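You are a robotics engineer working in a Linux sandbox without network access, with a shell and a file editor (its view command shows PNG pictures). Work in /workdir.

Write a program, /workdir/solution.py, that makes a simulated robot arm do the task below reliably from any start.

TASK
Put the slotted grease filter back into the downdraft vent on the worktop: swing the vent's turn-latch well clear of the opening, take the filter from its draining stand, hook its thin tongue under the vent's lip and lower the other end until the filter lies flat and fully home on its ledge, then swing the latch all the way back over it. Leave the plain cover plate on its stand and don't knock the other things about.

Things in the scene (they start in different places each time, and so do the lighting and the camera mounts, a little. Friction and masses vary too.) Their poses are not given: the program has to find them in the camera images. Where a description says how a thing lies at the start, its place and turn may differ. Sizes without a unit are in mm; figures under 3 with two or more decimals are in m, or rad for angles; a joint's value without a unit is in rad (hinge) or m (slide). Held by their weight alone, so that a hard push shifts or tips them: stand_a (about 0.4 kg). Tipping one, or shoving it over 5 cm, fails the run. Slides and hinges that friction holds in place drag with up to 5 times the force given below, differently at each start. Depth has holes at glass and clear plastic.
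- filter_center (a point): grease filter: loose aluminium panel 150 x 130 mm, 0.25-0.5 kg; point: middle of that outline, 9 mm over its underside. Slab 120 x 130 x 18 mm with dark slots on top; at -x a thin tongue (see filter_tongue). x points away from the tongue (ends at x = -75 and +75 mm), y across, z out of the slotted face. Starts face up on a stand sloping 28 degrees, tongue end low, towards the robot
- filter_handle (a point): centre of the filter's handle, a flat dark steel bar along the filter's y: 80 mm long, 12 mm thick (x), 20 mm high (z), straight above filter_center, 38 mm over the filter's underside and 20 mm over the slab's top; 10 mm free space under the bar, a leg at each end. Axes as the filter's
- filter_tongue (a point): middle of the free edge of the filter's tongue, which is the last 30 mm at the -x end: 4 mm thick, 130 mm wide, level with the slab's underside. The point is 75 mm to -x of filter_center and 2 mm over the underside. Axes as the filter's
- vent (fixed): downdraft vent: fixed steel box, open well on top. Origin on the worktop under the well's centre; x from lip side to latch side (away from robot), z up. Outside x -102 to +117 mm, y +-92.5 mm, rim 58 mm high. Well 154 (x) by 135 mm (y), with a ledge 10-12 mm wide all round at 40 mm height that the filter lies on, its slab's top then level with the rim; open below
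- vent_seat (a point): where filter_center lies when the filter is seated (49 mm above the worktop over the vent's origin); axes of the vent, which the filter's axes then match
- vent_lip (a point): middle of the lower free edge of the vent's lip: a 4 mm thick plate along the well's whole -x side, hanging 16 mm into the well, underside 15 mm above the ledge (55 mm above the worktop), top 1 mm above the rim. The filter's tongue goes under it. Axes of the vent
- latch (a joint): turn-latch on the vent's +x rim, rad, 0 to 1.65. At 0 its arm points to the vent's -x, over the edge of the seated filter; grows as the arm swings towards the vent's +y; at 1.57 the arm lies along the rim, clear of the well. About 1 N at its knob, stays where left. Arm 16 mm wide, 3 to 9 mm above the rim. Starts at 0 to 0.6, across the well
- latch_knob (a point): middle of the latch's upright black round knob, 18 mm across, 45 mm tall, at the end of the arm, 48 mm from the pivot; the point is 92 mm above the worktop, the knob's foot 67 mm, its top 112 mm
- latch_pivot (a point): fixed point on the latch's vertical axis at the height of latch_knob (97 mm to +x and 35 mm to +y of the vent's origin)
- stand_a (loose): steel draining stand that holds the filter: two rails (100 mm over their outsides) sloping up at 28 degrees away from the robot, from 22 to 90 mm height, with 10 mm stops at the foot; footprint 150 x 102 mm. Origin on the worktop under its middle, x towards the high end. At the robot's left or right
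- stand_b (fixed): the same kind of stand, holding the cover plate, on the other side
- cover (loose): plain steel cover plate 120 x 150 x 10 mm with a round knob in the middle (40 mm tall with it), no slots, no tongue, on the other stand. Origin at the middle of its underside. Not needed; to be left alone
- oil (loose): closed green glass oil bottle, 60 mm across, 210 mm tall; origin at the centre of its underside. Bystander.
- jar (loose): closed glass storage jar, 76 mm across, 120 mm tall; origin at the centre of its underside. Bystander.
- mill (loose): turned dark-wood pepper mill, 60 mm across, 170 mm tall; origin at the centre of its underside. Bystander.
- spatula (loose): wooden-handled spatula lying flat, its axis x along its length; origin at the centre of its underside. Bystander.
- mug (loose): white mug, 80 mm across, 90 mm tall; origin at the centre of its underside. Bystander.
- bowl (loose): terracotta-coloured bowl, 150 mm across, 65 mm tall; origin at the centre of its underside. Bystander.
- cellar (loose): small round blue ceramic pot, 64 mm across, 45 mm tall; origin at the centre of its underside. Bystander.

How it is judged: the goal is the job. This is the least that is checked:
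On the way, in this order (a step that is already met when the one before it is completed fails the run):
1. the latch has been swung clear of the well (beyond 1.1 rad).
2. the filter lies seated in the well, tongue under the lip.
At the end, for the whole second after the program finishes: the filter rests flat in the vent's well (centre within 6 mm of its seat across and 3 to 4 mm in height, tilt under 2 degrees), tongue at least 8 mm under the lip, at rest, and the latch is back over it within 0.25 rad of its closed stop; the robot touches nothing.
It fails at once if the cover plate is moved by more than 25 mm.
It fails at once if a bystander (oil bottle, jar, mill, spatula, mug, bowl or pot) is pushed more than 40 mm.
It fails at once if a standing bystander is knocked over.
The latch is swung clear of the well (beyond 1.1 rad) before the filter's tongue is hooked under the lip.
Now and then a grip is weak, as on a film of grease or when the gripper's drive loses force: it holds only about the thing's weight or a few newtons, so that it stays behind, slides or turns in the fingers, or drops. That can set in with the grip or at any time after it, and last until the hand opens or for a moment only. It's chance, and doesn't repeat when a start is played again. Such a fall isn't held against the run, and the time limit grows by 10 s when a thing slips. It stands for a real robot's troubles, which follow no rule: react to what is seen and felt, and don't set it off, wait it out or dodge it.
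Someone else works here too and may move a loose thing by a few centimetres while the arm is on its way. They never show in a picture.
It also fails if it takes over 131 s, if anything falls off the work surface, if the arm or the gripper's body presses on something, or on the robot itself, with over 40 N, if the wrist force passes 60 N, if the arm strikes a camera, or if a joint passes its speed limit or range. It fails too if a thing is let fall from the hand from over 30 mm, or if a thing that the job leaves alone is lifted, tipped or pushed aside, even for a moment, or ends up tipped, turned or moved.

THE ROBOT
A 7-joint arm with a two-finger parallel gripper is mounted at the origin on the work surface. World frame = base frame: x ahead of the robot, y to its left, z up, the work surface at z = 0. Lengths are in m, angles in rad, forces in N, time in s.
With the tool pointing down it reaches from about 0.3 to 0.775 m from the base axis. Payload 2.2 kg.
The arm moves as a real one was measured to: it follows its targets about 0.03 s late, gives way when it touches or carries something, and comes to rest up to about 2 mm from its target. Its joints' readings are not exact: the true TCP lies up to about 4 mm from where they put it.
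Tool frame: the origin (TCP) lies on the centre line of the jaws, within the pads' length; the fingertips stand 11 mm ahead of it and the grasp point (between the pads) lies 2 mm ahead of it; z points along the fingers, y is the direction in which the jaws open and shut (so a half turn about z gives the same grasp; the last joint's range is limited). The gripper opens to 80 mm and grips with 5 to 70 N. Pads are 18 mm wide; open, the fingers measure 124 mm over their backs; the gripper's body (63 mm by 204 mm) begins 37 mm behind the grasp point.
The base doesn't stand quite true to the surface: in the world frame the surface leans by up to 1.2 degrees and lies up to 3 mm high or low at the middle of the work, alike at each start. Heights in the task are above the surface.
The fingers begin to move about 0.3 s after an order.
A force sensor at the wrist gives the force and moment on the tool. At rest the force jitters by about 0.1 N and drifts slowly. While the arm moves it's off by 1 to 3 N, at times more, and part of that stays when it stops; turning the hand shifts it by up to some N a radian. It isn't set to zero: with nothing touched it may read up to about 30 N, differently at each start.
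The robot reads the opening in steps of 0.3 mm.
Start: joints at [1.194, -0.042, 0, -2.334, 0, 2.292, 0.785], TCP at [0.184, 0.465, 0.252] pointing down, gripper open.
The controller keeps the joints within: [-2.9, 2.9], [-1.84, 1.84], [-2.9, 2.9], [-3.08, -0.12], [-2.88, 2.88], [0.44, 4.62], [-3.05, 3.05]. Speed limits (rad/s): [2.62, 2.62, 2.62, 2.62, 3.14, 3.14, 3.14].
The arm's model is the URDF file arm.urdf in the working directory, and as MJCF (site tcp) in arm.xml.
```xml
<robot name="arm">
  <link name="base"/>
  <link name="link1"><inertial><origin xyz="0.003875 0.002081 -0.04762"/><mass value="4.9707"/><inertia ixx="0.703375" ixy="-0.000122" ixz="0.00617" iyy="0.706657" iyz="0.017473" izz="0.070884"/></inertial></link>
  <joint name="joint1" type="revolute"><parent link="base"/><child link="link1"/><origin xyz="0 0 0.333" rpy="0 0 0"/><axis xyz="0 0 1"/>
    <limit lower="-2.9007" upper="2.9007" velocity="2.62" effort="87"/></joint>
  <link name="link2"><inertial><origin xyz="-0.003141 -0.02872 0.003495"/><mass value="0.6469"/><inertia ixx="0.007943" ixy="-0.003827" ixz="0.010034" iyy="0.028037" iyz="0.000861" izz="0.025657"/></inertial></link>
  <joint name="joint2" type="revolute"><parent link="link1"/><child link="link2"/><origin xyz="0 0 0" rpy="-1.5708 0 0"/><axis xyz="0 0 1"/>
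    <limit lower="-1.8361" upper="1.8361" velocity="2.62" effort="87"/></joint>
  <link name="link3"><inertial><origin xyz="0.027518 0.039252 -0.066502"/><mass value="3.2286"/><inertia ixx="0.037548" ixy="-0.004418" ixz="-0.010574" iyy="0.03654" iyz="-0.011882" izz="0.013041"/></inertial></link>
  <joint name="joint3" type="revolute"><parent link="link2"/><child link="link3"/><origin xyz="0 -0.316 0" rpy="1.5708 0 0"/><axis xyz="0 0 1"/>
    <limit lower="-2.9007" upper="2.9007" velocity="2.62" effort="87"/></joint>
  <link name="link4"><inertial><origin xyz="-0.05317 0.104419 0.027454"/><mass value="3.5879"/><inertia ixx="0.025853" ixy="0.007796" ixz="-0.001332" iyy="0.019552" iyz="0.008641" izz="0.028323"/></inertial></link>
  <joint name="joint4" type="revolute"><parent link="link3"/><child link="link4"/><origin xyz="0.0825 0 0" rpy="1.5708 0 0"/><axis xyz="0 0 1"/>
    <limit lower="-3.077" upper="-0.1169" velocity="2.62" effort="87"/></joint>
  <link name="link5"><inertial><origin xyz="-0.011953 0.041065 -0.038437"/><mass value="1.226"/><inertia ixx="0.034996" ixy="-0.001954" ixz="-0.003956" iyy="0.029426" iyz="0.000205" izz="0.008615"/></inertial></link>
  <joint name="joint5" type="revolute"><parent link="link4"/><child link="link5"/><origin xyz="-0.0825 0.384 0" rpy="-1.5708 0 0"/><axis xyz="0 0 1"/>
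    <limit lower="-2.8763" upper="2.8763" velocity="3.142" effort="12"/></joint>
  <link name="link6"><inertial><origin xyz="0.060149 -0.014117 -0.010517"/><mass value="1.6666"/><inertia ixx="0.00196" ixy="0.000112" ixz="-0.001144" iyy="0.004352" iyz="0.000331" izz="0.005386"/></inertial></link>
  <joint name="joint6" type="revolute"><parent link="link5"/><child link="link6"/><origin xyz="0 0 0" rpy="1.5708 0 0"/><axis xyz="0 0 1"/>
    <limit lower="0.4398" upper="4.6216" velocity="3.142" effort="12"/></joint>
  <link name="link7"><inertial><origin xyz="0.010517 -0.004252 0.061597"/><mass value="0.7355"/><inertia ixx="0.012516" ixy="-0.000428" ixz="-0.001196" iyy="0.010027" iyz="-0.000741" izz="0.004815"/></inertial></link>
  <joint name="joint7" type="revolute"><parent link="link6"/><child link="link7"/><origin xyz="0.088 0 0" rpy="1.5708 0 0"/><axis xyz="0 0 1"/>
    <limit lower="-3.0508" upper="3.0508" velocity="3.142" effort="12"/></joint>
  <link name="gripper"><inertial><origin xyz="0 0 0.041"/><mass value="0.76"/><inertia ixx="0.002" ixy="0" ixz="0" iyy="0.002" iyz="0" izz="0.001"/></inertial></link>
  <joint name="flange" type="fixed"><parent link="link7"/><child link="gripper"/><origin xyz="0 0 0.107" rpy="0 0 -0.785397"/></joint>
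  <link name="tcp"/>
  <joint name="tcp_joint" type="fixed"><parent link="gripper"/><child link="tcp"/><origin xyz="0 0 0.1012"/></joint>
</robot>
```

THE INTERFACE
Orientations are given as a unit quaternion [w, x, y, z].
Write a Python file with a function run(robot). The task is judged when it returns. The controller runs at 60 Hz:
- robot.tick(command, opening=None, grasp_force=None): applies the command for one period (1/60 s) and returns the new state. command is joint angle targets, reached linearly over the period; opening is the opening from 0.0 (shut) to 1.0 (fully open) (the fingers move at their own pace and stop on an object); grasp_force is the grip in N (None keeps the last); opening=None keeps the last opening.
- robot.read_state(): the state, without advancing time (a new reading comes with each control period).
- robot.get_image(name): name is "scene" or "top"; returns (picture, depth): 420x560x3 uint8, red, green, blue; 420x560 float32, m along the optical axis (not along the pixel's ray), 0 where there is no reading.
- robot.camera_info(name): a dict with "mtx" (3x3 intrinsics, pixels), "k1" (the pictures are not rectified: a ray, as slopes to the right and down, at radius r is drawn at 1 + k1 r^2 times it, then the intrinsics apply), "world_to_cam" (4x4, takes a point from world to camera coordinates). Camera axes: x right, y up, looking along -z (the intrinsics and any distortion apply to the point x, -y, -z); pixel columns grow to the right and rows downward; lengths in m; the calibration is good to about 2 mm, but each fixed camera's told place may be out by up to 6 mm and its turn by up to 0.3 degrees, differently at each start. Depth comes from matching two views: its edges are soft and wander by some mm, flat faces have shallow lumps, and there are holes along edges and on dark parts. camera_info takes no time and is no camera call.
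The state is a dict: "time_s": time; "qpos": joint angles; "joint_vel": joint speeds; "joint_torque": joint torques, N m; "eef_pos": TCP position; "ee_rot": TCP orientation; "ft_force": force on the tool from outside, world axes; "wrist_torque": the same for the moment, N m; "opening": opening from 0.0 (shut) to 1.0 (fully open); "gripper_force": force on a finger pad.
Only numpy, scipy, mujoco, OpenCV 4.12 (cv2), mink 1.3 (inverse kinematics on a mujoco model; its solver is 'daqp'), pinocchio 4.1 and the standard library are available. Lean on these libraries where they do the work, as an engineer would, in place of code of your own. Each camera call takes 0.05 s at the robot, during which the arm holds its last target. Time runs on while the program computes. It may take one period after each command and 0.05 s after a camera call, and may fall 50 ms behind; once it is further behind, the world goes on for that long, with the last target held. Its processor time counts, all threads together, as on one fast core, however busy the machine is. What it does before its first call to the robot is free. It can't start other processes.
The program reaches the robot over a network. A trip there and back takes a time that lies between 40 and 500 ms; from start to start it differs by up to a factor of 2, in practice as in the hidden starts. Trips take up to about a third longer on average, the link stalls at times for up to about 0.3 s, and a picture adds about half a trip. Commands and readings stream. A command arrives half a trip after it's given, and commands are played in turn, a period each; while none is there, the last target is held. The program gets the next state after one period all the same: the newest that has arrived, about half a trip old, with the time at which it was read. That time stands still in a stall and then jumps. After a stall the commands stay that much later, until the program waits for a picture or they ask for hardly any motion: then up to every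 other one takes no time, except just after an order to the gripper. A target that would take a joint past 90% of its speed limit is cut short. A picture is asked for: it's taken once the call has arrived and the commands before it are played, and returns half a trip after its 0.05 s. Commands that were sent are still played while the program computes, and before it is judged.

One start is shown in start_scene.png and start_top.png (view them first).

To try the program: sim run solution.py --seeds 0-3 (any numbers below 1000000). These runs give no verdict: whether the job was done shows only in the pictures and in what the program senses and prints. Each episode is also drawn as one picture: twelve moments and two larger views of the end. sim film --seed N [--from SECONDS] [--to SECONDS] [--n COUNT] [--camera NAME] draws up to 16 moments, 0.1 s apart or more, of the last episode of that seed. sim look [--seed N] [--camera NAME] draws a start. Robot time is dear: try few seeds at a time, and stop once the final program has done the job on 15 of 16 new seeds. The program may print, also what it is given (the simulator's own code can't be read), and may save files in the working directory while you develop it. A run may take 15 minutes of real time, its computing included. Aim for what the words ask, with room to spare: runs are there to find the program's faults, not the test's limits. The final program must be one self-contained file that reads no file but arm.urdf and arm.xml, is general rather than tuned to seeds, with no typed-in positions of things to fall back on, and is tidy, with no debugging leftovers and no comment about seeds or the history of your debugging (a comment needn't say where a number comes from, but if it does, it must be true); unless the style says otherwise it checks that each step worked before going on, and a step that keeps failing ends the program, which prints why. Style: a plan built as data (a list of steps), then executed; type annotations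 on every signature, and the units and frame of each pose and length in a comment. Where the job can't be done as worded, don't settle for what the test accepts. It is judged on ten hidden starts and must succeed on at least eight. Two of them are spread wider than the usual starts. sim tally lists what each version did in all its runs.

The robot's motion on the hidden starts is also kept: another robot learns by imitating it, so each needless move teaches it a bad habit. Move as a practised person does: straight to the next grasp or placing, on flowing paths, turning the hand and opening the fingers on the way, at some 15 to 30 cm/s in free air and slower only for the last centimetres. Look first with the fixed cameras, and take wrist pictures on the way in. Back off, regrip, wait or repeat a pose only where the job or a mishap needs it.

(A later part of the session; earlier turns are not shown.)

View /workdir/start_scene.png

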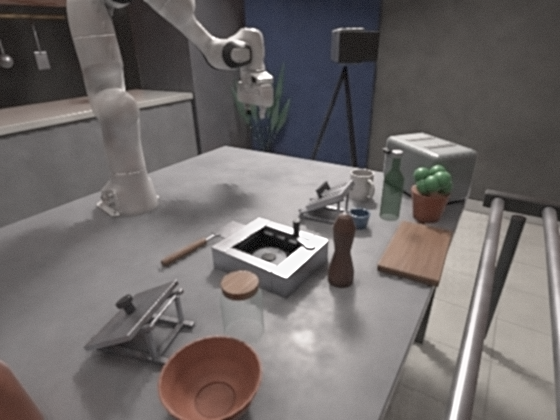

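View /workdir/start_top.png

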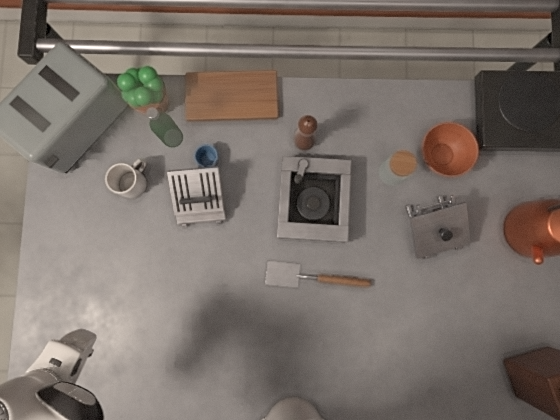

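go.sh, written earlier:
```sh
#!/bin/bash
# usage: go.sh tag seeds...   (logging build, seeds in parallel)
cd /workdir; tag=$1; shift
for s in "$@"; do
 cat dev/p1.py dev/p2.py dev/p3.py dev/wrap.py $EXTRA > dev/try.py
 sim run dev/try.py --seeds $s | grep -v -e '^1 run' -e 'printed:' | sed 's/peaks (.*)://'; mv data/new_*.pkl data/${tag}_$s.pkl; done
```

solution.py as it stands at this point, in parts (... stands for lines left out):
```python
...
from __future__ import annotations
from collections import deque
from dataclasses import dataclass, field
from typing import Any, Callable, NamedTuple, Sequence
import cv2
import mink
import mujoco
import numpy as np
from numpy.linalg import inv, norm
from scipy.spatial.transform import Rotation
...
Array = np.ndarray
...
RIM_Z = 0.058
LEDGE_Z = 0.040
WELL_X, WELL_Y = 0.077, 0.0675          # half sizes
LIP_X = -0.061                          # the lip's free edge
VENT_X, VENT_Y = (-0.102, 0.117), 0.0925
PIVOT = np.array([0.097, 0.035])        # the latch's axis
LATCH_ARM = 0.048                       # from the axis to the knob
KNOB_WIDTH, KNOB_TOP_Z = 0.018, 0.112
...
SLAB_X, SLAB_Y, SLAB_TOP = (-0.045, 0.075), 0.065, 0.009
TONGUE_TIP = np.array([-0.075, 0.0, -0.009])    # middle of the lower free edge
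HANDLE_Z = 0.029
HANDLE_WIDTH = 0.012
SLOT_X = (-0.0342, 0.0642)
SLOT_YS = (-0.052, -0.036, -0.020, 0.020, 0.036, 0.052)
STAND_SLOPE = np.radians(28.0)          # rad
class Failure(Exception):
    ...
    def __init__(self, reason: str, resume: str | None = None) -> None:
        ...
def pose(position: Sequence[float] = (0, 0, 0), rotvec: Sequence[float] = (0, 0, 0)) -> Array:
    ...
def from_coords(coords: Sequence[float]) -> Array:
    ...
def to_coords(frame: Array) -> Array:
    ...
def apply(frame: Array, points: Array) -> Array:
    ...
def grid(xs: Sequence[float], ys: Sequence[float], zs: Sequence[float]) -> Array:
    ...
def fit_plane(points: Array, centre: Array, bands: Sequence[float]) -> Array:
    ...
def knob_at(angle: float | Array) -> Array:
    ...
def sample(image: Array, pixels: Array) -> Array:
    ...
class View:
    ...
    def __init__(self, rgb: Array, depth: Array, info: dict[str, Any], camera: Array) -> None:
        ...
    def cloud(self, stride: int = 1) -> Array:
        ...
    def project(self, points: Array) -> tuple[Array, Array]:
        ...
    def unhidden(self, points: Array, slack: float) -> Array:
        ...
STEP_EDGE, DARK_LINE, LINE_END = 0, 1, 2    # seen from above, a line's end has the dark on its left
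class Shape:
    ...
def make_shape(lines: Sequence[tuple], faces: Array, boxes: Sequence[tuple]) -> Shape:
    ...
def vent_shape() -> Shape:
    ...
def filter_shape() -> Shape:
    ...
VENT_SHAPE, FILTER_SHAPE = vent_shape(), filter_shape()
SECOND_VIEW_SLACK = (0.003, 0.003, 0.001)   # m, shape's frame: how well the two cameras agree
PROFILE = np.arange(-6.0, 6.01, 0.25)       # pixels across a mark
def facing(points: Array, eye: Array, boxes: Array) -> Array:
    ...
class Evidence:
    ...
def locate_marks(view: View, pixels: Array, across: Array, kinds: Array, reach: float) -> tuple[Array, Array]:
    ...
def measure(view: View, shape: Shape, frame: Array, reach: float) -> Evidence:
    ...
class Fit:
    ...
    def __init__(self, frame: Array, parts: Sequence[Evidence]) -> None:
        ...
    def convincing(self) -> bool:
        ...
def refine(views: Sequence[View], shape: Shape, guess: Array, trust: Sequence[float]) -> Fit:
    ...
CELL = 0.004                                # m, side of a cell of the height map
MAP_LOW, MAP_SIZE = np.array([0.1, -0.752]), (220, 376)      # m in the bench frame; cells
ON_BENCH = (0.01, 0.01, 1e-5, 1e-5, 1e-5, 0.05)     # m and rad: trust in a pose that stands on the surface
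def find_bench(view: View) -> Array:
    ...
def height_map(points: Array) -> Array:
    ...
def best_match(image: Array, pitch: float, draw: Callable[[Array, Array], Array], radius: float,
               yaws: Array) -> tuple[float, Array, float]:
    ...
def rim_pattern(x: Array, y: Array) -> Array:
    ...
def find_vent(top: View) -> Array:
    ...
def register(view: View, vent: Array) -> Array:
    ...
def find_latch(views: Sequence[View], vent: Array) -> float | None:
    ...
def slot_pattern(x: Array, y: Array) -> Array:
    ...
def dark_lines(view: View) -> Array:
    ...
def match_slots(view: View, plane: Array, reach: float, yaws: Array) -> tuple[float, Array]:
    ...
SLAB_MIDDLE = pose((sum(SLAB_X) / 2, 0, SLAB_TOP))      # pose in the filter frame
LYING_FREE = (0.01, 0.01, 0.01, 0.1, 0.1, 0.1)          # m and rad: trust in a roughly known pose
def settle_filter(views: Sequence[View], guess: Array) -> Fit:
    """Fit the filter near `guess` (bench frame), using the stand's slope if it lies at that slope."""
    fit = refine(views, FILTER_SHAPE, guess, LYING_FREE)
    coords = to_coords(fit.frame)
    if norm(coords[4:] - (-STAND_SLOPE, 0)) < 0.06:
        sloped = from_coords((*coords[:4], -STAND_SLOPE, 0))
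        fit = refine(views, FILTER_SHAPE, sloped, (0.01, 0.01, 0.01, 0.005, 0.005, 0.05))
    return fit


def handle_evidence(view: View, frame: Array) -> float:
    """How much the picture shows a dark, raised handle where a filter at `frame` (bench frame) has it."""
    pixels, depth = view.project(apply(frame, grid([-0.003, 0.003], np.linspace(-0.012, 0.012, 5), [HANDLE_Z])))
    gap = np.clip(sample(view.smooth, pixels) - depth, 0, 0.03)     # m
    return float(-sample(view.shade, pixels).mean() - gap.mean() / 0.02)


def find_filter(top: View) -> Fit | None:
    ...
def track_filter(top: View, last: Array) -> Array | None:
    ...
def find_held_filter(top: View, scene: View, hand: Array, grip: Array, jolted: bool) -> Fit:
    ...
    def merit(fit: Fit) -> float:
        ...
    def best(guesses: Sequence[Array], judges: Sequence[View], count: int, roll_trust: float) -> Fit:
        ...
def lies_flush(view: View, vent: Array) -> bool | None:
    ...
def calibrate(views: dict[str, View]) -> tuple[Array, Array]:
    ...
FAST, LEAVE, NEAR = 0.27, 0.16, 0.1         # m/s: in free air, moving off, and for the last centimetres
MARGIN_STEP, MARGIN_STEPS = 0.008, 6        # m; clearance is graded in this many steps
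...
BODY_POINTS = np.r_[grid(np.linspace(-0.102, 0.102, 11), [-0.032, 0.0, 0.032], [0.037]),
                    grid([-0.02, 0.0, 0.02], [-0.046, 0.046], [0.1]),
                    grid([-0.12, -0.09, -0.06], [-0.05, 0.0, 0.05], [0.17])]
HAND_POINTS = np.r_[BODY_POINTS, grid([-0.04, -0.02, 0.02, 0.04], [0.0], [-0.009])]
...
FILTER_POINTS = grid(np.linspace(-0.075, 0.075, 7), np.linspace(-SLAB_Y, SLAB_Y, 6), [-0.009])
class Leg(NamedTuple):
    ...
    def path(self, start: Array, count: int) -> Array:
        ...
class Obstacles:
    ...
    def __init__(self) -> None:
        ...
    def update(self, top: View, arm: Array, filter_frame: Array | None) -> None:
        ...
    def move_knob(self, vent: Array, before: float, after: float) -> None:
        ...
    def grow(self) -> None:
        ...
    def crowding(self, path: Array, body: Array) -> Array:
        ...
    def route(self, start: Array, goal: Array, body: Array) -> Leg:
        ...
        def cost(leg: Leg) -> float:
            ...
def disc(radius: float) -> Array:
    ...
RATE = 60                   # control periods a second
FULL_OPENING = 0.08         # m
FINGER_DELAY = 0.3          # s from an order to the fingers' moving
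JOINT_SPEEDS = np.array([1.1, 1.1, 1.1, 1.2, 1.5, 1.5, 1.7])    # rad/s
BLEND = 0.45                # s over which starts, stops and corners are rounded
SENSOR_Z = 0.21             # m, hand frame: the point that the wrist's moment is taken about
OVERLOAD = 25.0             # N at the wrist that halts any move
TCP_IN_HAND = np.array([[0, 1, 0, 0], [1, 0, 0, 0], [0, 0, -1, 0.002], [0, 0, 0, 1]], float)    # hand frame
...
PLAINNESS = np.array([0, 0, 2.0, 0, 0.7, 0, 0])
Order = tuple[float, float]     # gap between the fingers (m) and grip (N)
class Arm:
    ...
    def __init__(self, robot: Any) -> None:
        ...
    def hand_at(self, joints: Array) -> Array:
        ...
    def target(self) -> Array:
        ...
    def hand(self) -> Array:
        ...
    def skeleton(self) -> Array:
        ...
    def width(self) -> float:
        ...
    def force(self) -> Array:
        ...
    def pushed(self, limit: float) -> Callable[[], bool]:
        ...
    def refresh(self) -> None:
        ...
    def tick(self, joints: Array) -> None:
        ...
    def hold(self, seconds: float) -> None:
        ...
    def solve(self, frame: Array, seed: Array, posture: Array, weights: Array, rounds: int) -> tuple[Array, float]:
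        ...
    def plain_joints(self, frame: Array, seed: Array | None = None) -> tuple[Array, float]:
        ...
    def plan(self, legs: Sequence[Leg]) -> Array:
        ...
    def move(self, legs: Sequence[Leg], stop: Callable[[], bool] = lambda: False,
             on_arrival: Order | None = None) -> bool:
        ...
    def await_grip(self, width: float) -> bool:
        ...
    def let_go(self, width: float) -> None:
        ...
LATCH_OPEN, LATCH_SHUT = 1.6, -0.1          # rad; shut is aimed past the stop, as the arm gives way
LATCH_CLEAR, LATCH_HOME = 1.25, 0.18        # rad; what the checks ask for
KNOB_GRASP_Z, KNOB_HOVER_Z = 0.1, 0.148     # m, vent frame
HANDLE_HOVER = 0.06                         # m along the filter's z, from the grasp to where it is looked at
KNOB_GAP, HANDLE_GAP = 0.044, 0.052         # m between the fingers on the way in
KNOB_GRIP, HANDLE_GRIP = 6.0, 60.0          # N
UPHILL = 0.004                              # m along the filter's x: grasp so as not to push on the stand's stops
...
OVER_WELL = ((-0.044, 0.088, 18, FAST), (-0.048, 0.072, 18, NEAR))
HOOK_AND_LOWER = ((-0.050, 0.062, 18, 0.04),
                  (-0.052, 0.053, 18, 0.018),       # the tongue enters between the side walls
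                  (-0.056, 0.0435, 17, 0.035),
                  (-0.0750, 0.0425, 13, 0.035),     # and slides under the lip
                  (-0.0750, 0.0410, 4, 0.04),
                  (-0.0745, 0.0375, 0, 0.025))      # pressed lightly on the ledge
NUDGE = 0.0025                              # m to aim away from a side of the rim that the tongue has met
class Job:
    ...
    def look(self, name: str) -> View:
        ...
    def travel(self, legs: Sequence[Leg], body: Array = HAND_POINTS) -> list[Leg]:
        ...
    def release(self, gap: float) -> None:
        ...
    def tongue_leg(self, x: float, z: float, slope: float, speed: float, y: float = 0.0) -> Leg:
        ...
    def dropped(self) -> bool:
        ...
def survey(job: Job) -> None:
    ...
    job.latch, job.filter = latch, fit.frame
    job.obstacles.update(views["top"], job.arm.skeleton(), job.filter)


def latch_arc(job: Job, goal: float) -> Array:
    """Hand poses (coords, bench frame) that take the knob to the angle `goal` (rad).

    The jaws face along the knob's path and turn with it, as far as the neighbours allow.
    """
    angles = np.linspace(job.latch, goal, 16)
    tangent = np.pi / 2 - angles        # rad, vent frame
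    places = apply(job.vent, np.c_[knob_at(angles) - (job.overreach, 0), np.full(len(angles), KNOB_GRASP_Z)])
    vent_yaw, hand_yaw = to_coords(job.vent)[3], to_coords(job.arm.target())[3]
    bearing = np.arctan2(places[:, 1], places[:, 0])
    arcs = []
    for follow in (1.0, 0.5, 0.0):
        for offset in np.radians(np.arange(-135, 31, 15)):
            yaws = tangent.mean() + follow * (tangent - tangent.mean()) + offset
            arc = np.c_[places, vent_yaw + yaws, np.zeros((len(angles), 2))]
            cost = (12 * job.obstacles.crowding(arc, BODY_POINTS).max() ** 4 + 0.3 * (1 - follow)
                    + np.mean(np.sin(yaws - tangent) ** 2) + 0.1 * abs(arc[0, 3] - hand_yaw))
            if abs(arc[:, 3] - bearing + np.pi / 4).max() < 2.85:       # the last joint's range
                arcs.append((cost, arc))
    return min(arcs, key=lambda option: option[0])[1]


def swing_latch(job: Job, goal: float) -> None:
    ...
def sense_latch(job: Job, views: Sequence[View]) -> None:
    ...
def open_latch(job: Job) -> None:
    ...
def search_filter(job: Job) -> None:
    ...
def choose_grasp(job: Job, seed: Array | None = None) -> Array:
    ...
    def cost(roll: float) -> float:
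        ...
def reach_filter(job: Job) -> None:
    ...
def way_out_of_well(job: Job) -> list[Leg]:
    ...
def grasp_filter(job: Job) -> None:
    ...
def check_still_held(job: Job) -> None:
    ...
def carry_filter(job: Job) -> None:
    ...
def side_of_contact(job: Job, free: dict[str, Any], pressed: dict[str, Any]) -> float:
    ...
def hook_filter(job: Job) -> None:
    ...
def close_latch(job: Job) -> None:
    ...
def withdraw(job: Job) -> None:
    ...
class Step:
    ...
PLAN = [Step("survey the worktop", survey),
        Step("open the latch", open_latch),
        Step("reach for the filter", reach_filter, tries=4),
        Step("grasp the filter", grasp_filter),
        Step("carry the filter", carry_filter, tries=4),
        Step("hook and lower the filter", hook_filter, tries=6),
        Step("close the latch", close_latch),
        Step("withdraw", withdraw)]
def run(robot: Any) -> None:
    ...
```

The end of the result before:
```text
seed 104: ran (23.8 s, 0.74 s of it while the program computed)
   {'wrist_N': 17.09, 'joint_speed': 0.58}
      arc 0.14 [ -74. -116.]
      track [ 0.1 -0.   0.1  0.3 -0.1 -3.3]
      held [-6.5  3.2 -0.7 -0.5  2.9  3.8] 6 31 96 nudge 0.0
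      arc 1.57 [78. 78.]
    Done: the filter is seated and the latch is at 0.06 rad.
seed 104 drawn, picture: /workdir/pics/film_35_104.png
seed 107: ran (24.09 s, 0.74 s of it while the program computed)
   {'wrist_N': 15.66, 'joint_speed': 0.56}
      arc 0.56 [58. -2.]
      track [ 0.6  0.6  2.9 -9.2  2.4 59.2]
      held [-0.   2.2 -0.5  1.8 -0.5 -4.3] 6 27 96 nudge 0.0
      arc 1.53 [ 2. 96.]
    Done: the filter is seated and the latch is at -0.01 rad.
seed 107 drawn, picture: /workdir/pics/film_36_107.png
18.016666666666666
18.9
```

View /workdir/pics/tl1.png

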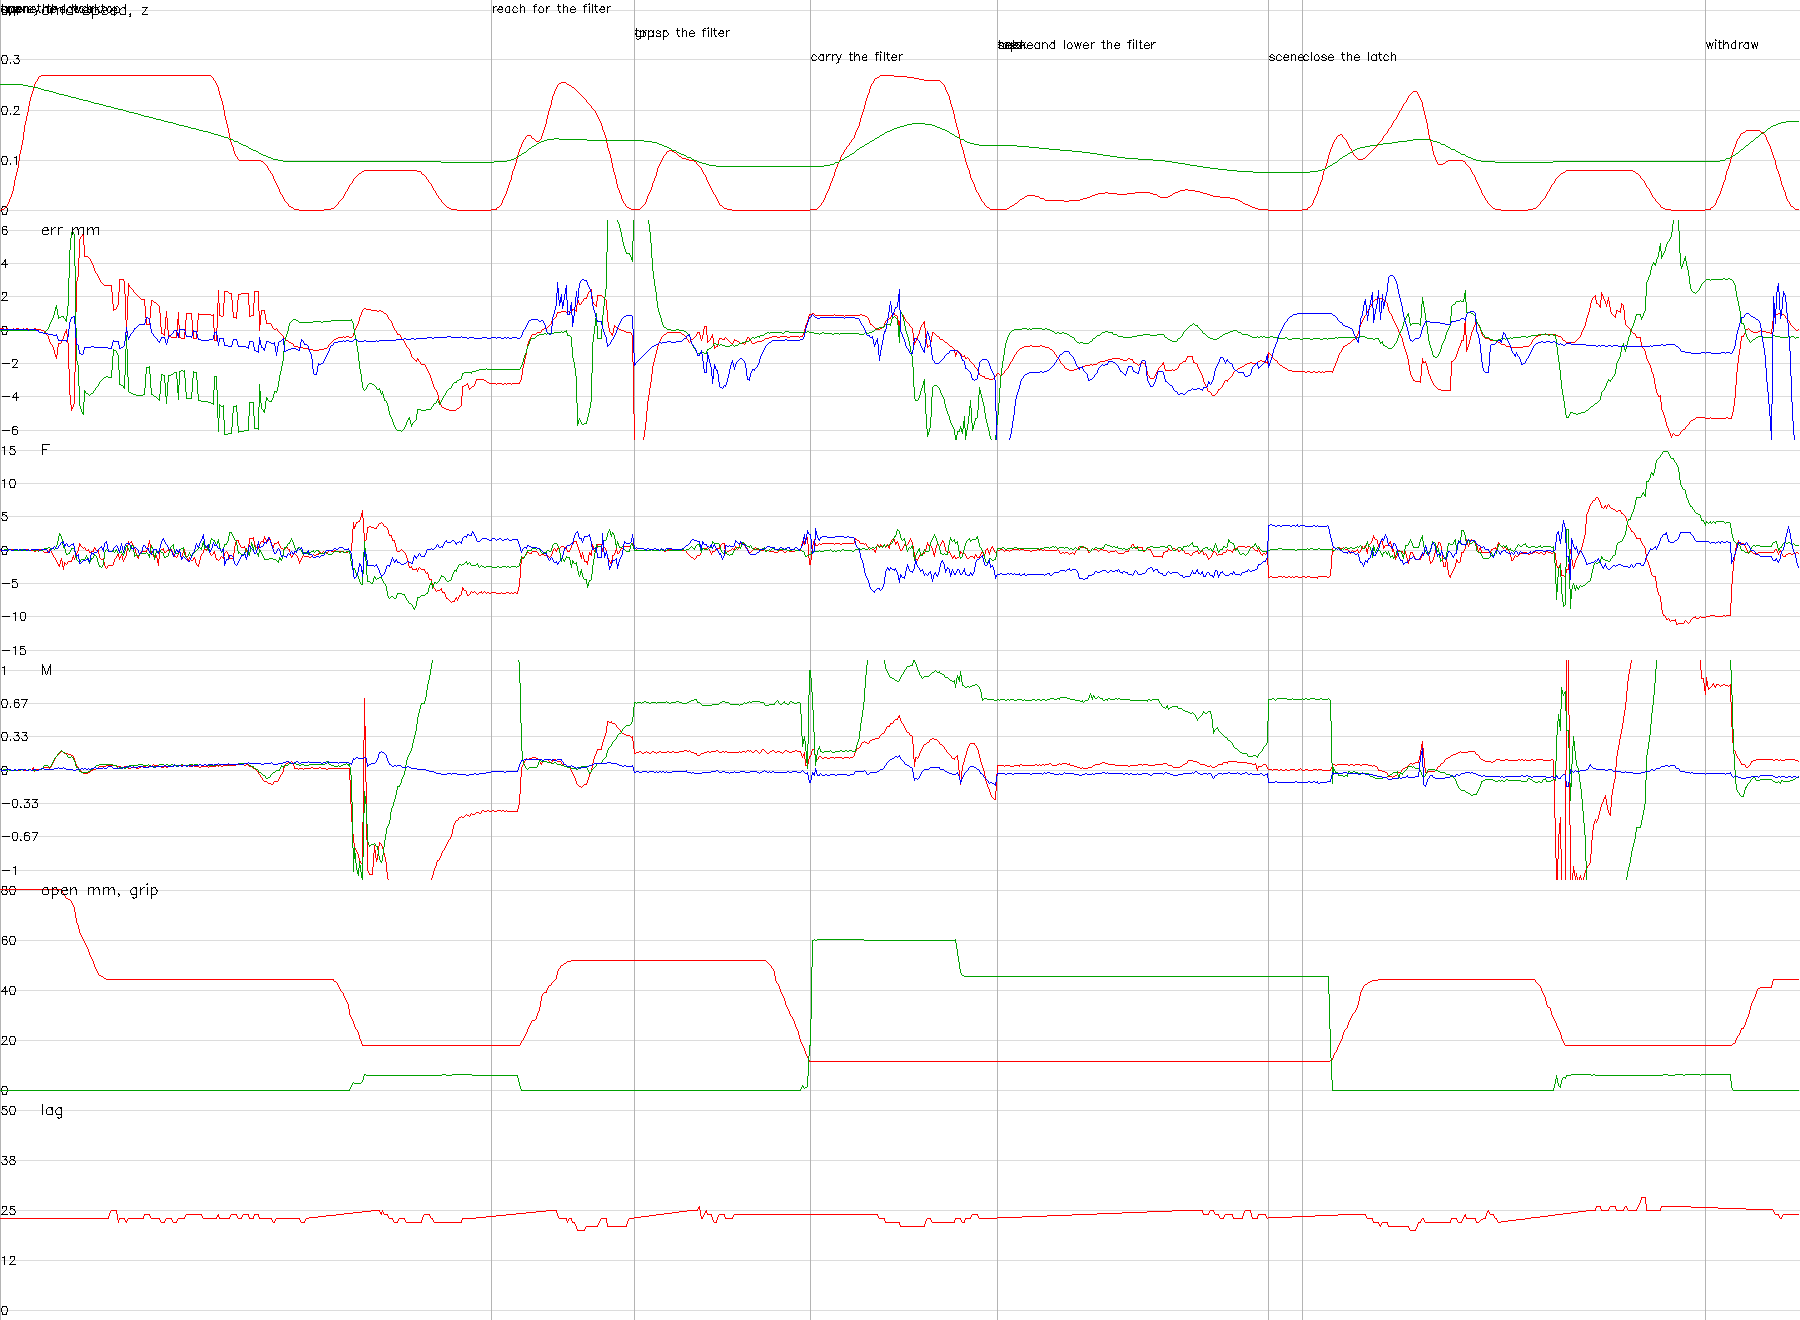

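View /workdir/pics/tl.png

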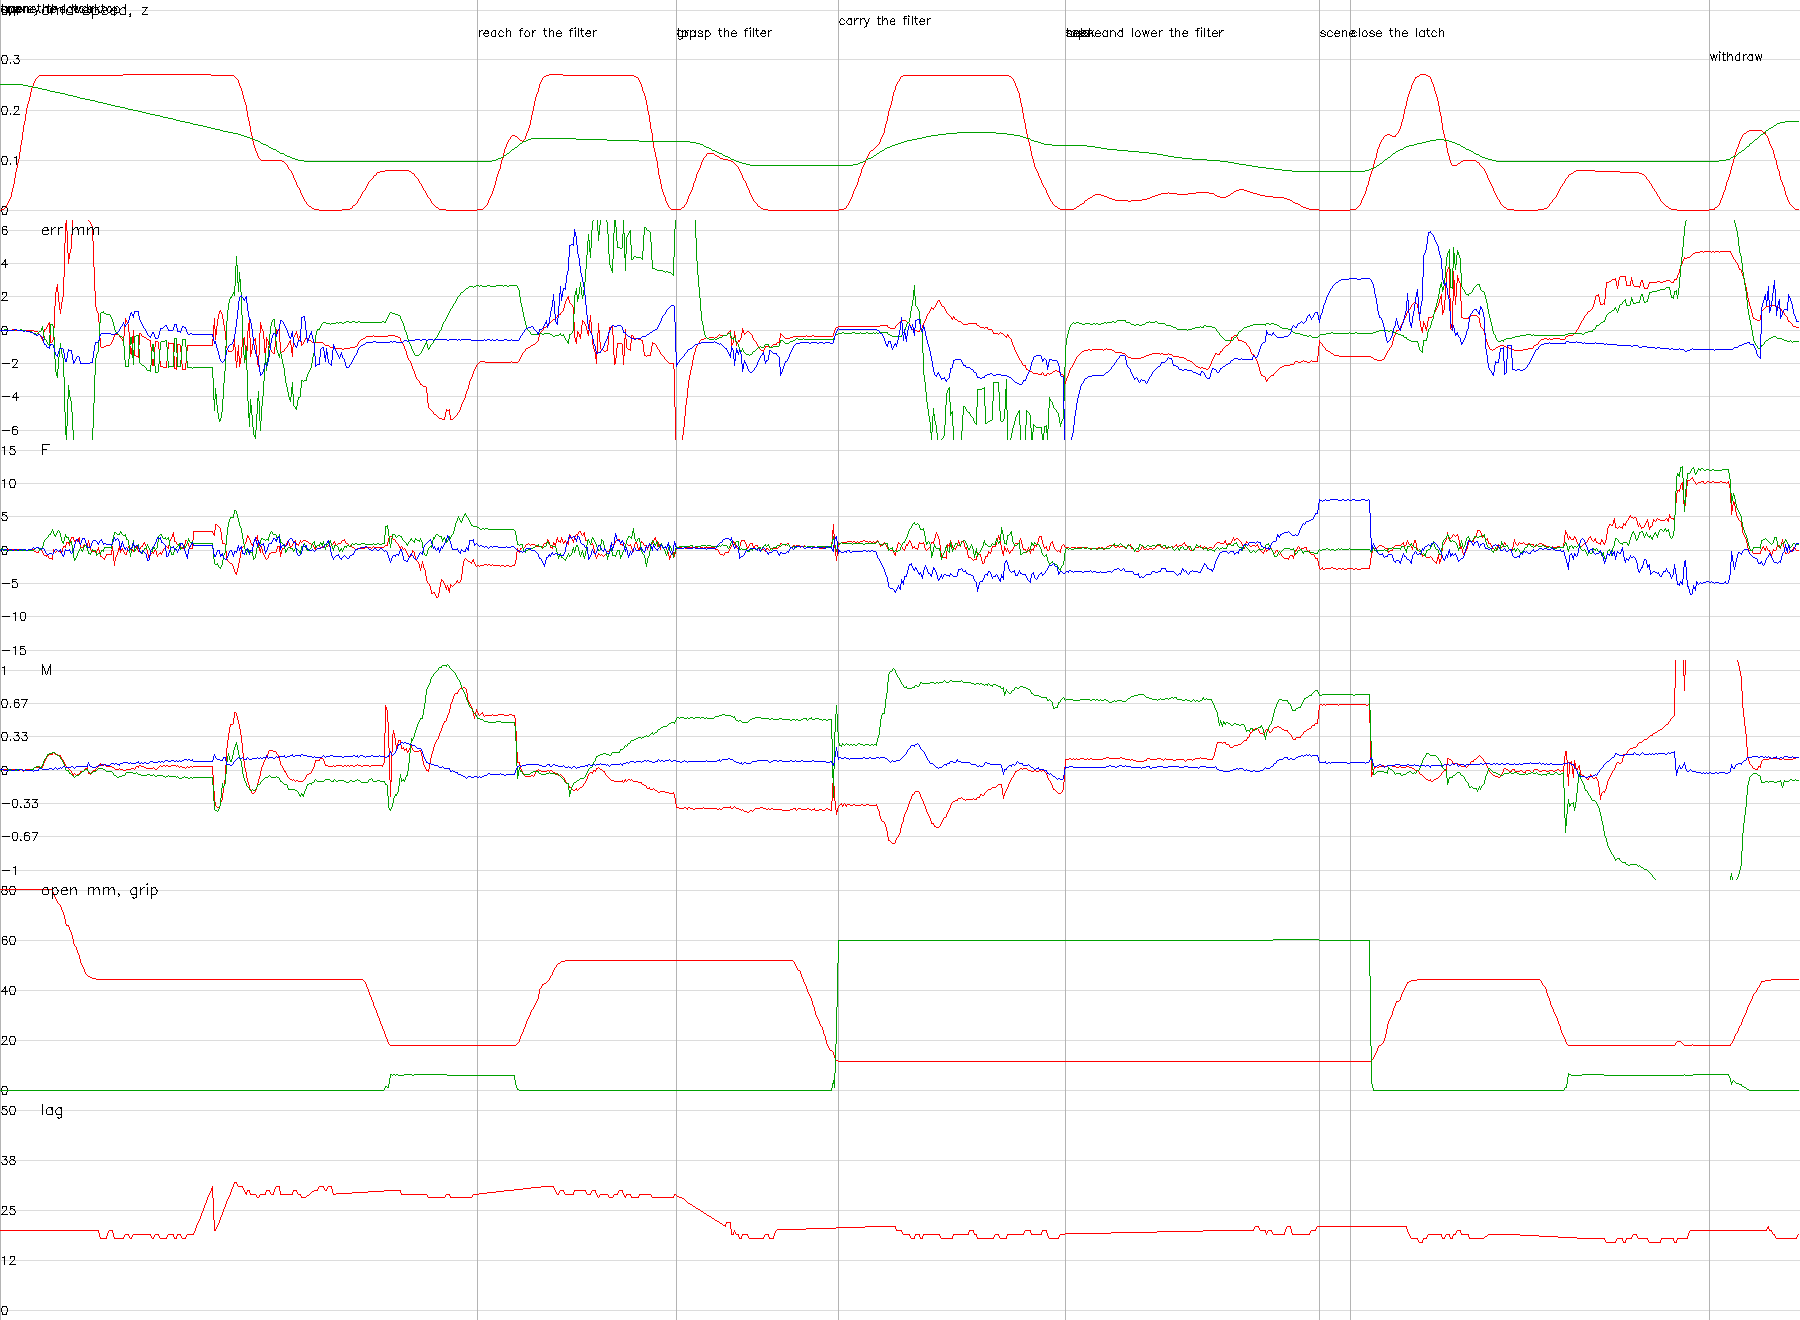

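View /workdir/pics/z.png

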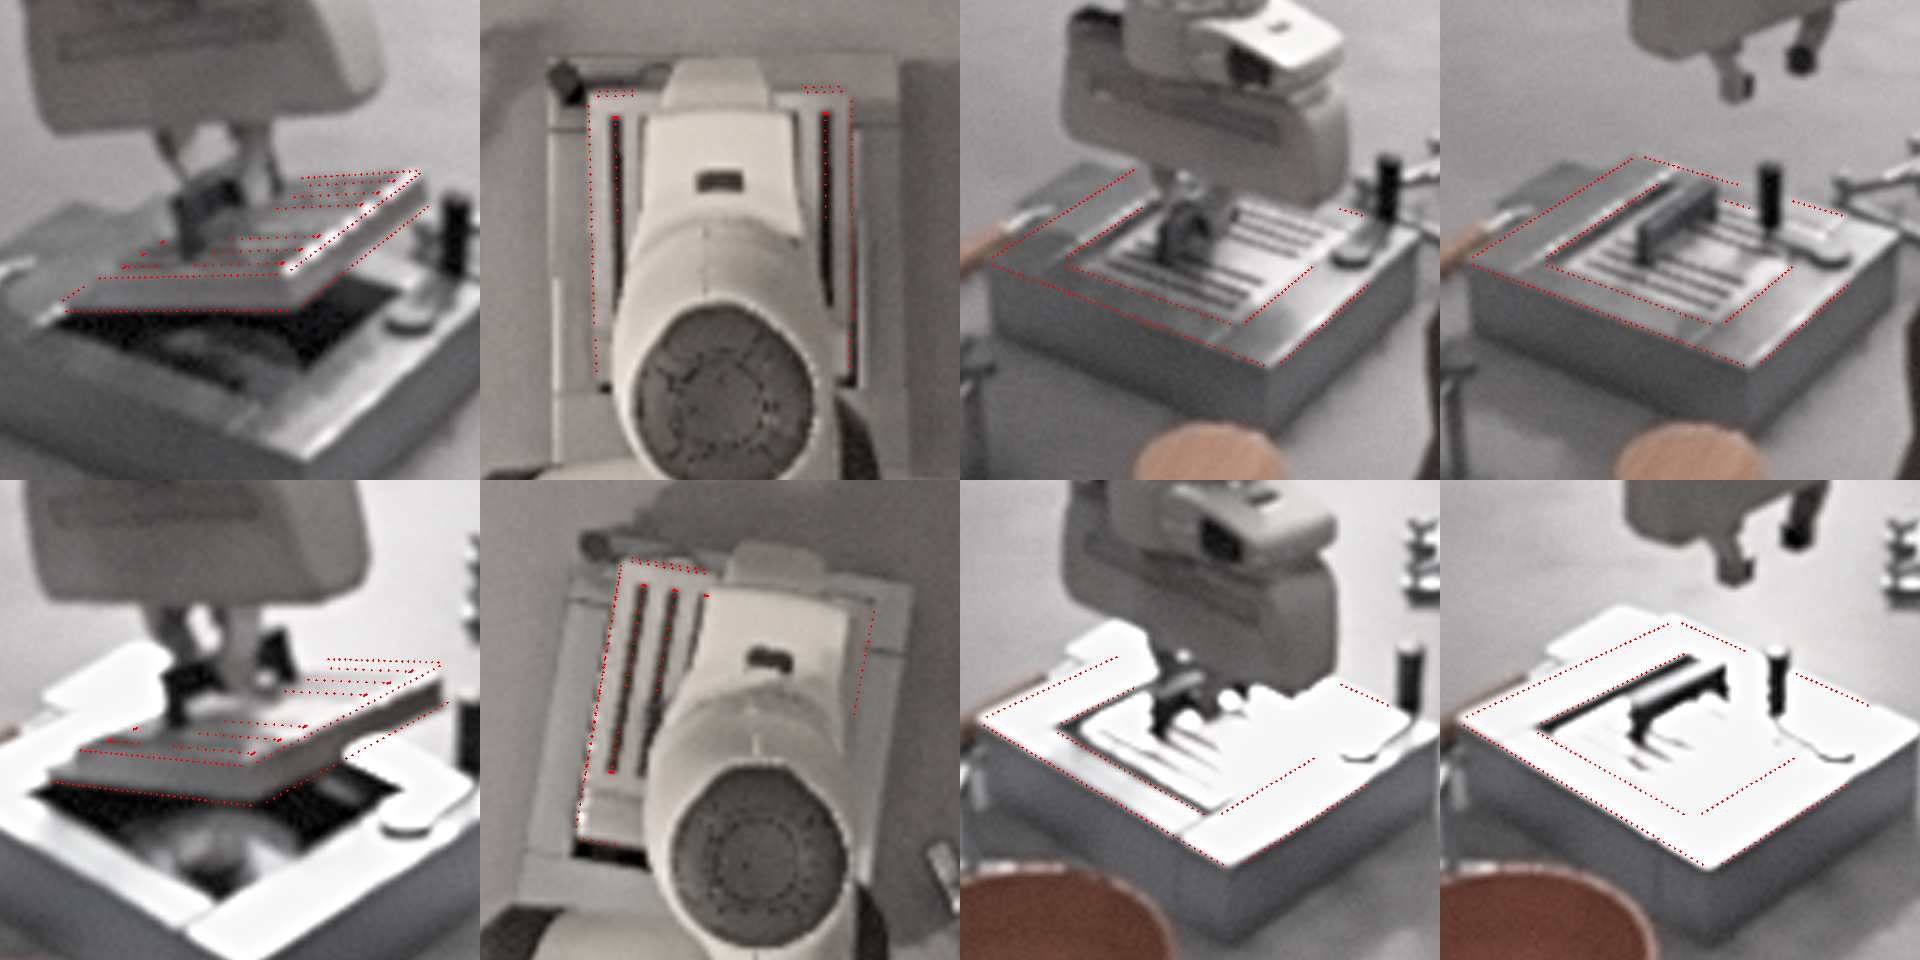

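```bash
cd /workdir; python - <<'E'
def rep(a,b):
    global s
    assert s.count(a)==1,a
    s=s.replace(a,b)
s=open("solution.py").read()
a=s.index("    if norm(coords[4:] - (-STAND_SLOPE");b=s.index("def handle_evidence")
s=s[:a]+'''    if norm(coords[4:] - (-STAND_SLOPE, 0)) > 0.14:
        return fit
    sloped = refine(views, FILTER_SHAPE, from_coords((*coords[:4], -STAND_SLOPE, 0)),
                    (0.01, 0.01, 0.01, 0.004, 0.004, 0.05))
    return fit if fit.support > sloped.support + 6 else sloped


'''+s[b:]
rep("using the stand's slope if it lies at that slope.","at the stand's slope unless the pictures speak against it.")
open("solution.py","w").write(s)
E
cat > dev/t5.py <<'E'
exec(open("dev/rp.py").read())
for name in "h_107 h_104 g_11 g_10 b_1 b_5".split():
    L,job=open_log(name);v=view(L,job,2);print(name,to_coords(inv(job.filter)@track_filter(v,job.filter))*1e3)
    if name=="h_104":
        job.obstacles.move_knob(job.vent,job.latch,1.6)
        angles=np.linspace(1.57,-.1,16);tangent=np.pi/2-angles;places=apply(job.vent,np.c_[knob_at(angles)+(.006,0),np.full(16,.1)])
        for follow in(1,.75,.5,.25,0):
            print(follow,[round(job.obstacles.crowding(np.c_[places,to_coords(job.vent)[3]+tangent.mean()+follow*(tangent-tangent.mean())+o,np.zeros((16,2))],BODY_POINTS).max()*6) for o in np.radians(np.arange(-135,31,15))])
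E
OMP_NUM_THREADS=1 python dev/t5.py
```

```text
h_107 [ 0.19 -0.13  0.54  0.5   0.17 -3.61]
h_104 [ 0.05 -0.01  0.13  0.46 -0.06 -3.6 ]
1 [6, 4, 2, 1, 2, 4, 5, 6, 6, 6, 6, 6]
0.75 [4, 2, 0, 0, 2, 4, 6, 6, 6, 6, 6, 6]
0.5 [2, 1, 0, 0, 1, 4, 6, 6, 6, 6, 6, 5]
0.25 [1, 0, 0, 1, 3, 6, 6, 6, 6, 6, 5, 3]
0 [0, 0, 1, 2, 5, 6, 6, 6, 6, 6, 3, 1]
g_11 [ 0.44  0.19 -0.19 -5.85 -0.42 -5.28]
g_10 [ 0.23 -0.22  0.66 -0.17 -0.05 -1.08]
b_1 [-0.    0.05  0.17  1.2   0.45 -0.77]
b_5 [0.34 0.16 0.82 1.16 0.62 2.61]
```

```bash
cd /workdir; python - <<'E'
def rep(a,b):
    global s
    assert s.count(a)==1,a
    s=s.replace(a,b)
s=open("solution.py").read()
rep("for follow in (1.0, 0.5, 0.0):","for follow in (1.0, 0.75, 0.5, 0.25, 0.0):")
rep("+ 0.3 * (1 - follow)\n                    + np.mean(np.sin","+ 0.8 * (1 - follow)\n                    + 0.7 * np.mean(np.sin")
rep("    The jaws face along the knob's path and turn with it, as far as the neighbours allow.\n","    As far as the neighbours allow, the jaws face along the knob's path and turn with it, so that\n    the round knob does not roll out of the pads.\n")
open("solution.py","w").write(s)
E
dev/go.sh i 104 4 0; python dev/tl.py i_104
```

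View /workdir/pics/tl.png

```text
seed 104: ran (24.11 s, 0.74 s of it while the program computed)
   {'wrist_N': 13.63, 'joint_speed': 0.56}
      arc 0.14 [ -23. -107.]
      track [ 0.2 -0.1  0.5  0.5 -0.4 -4.6]
      held [-6.8  3.2 -0.7 -1.3  4.   3.6] 7 27 96 nudge 0.0
      arc 1.34 [-107.  -24.]
    Done: the filter is seated and the latch is at 0.11 rad.
seed 104 drawn, picture: /workdir/pics/film_37_104.png
seed 4: ran (26.56 s, 0.73 s of it while the program computed)
   {'wrist_N': 11.7, 'joint_speed': 0.54}
      arc 0.56 [43. 13.]
      track [-0.1  0.  -0.  -0.1 -0.5 -1.2]
      held [-5.5  4.5  1.4 -5.6  1.8  4.4] 6 36 112 nudge 0.0
      arc 1.45 [14. 58.]
    Done: the filter is seated and the latch is at 0.09 rad.
seed 4 drawn, picture: /workdir/pics/film_38_4.png
seed 0: ran (27.17 s, 0.72 s of it while the program computed)
   {'wrist_N': 11.77, 'joint_speed': 0.56}
      arc 0.04 [ -33. -122.]
      track [-0.2 -0.2 -0.   7.1  0.6  0.4]
      held [-0.4  2.8  0.2 -1.9  1.2  4.2] 11 38 92 nudge 0.0
      arc 1.54 [ 55. 102.]
    Done: the filter is seated and the latch is at -0.02 rad.
seed 0 drawn, picture: /workdir/pics/film_39_0.png
18.333333333333332
```

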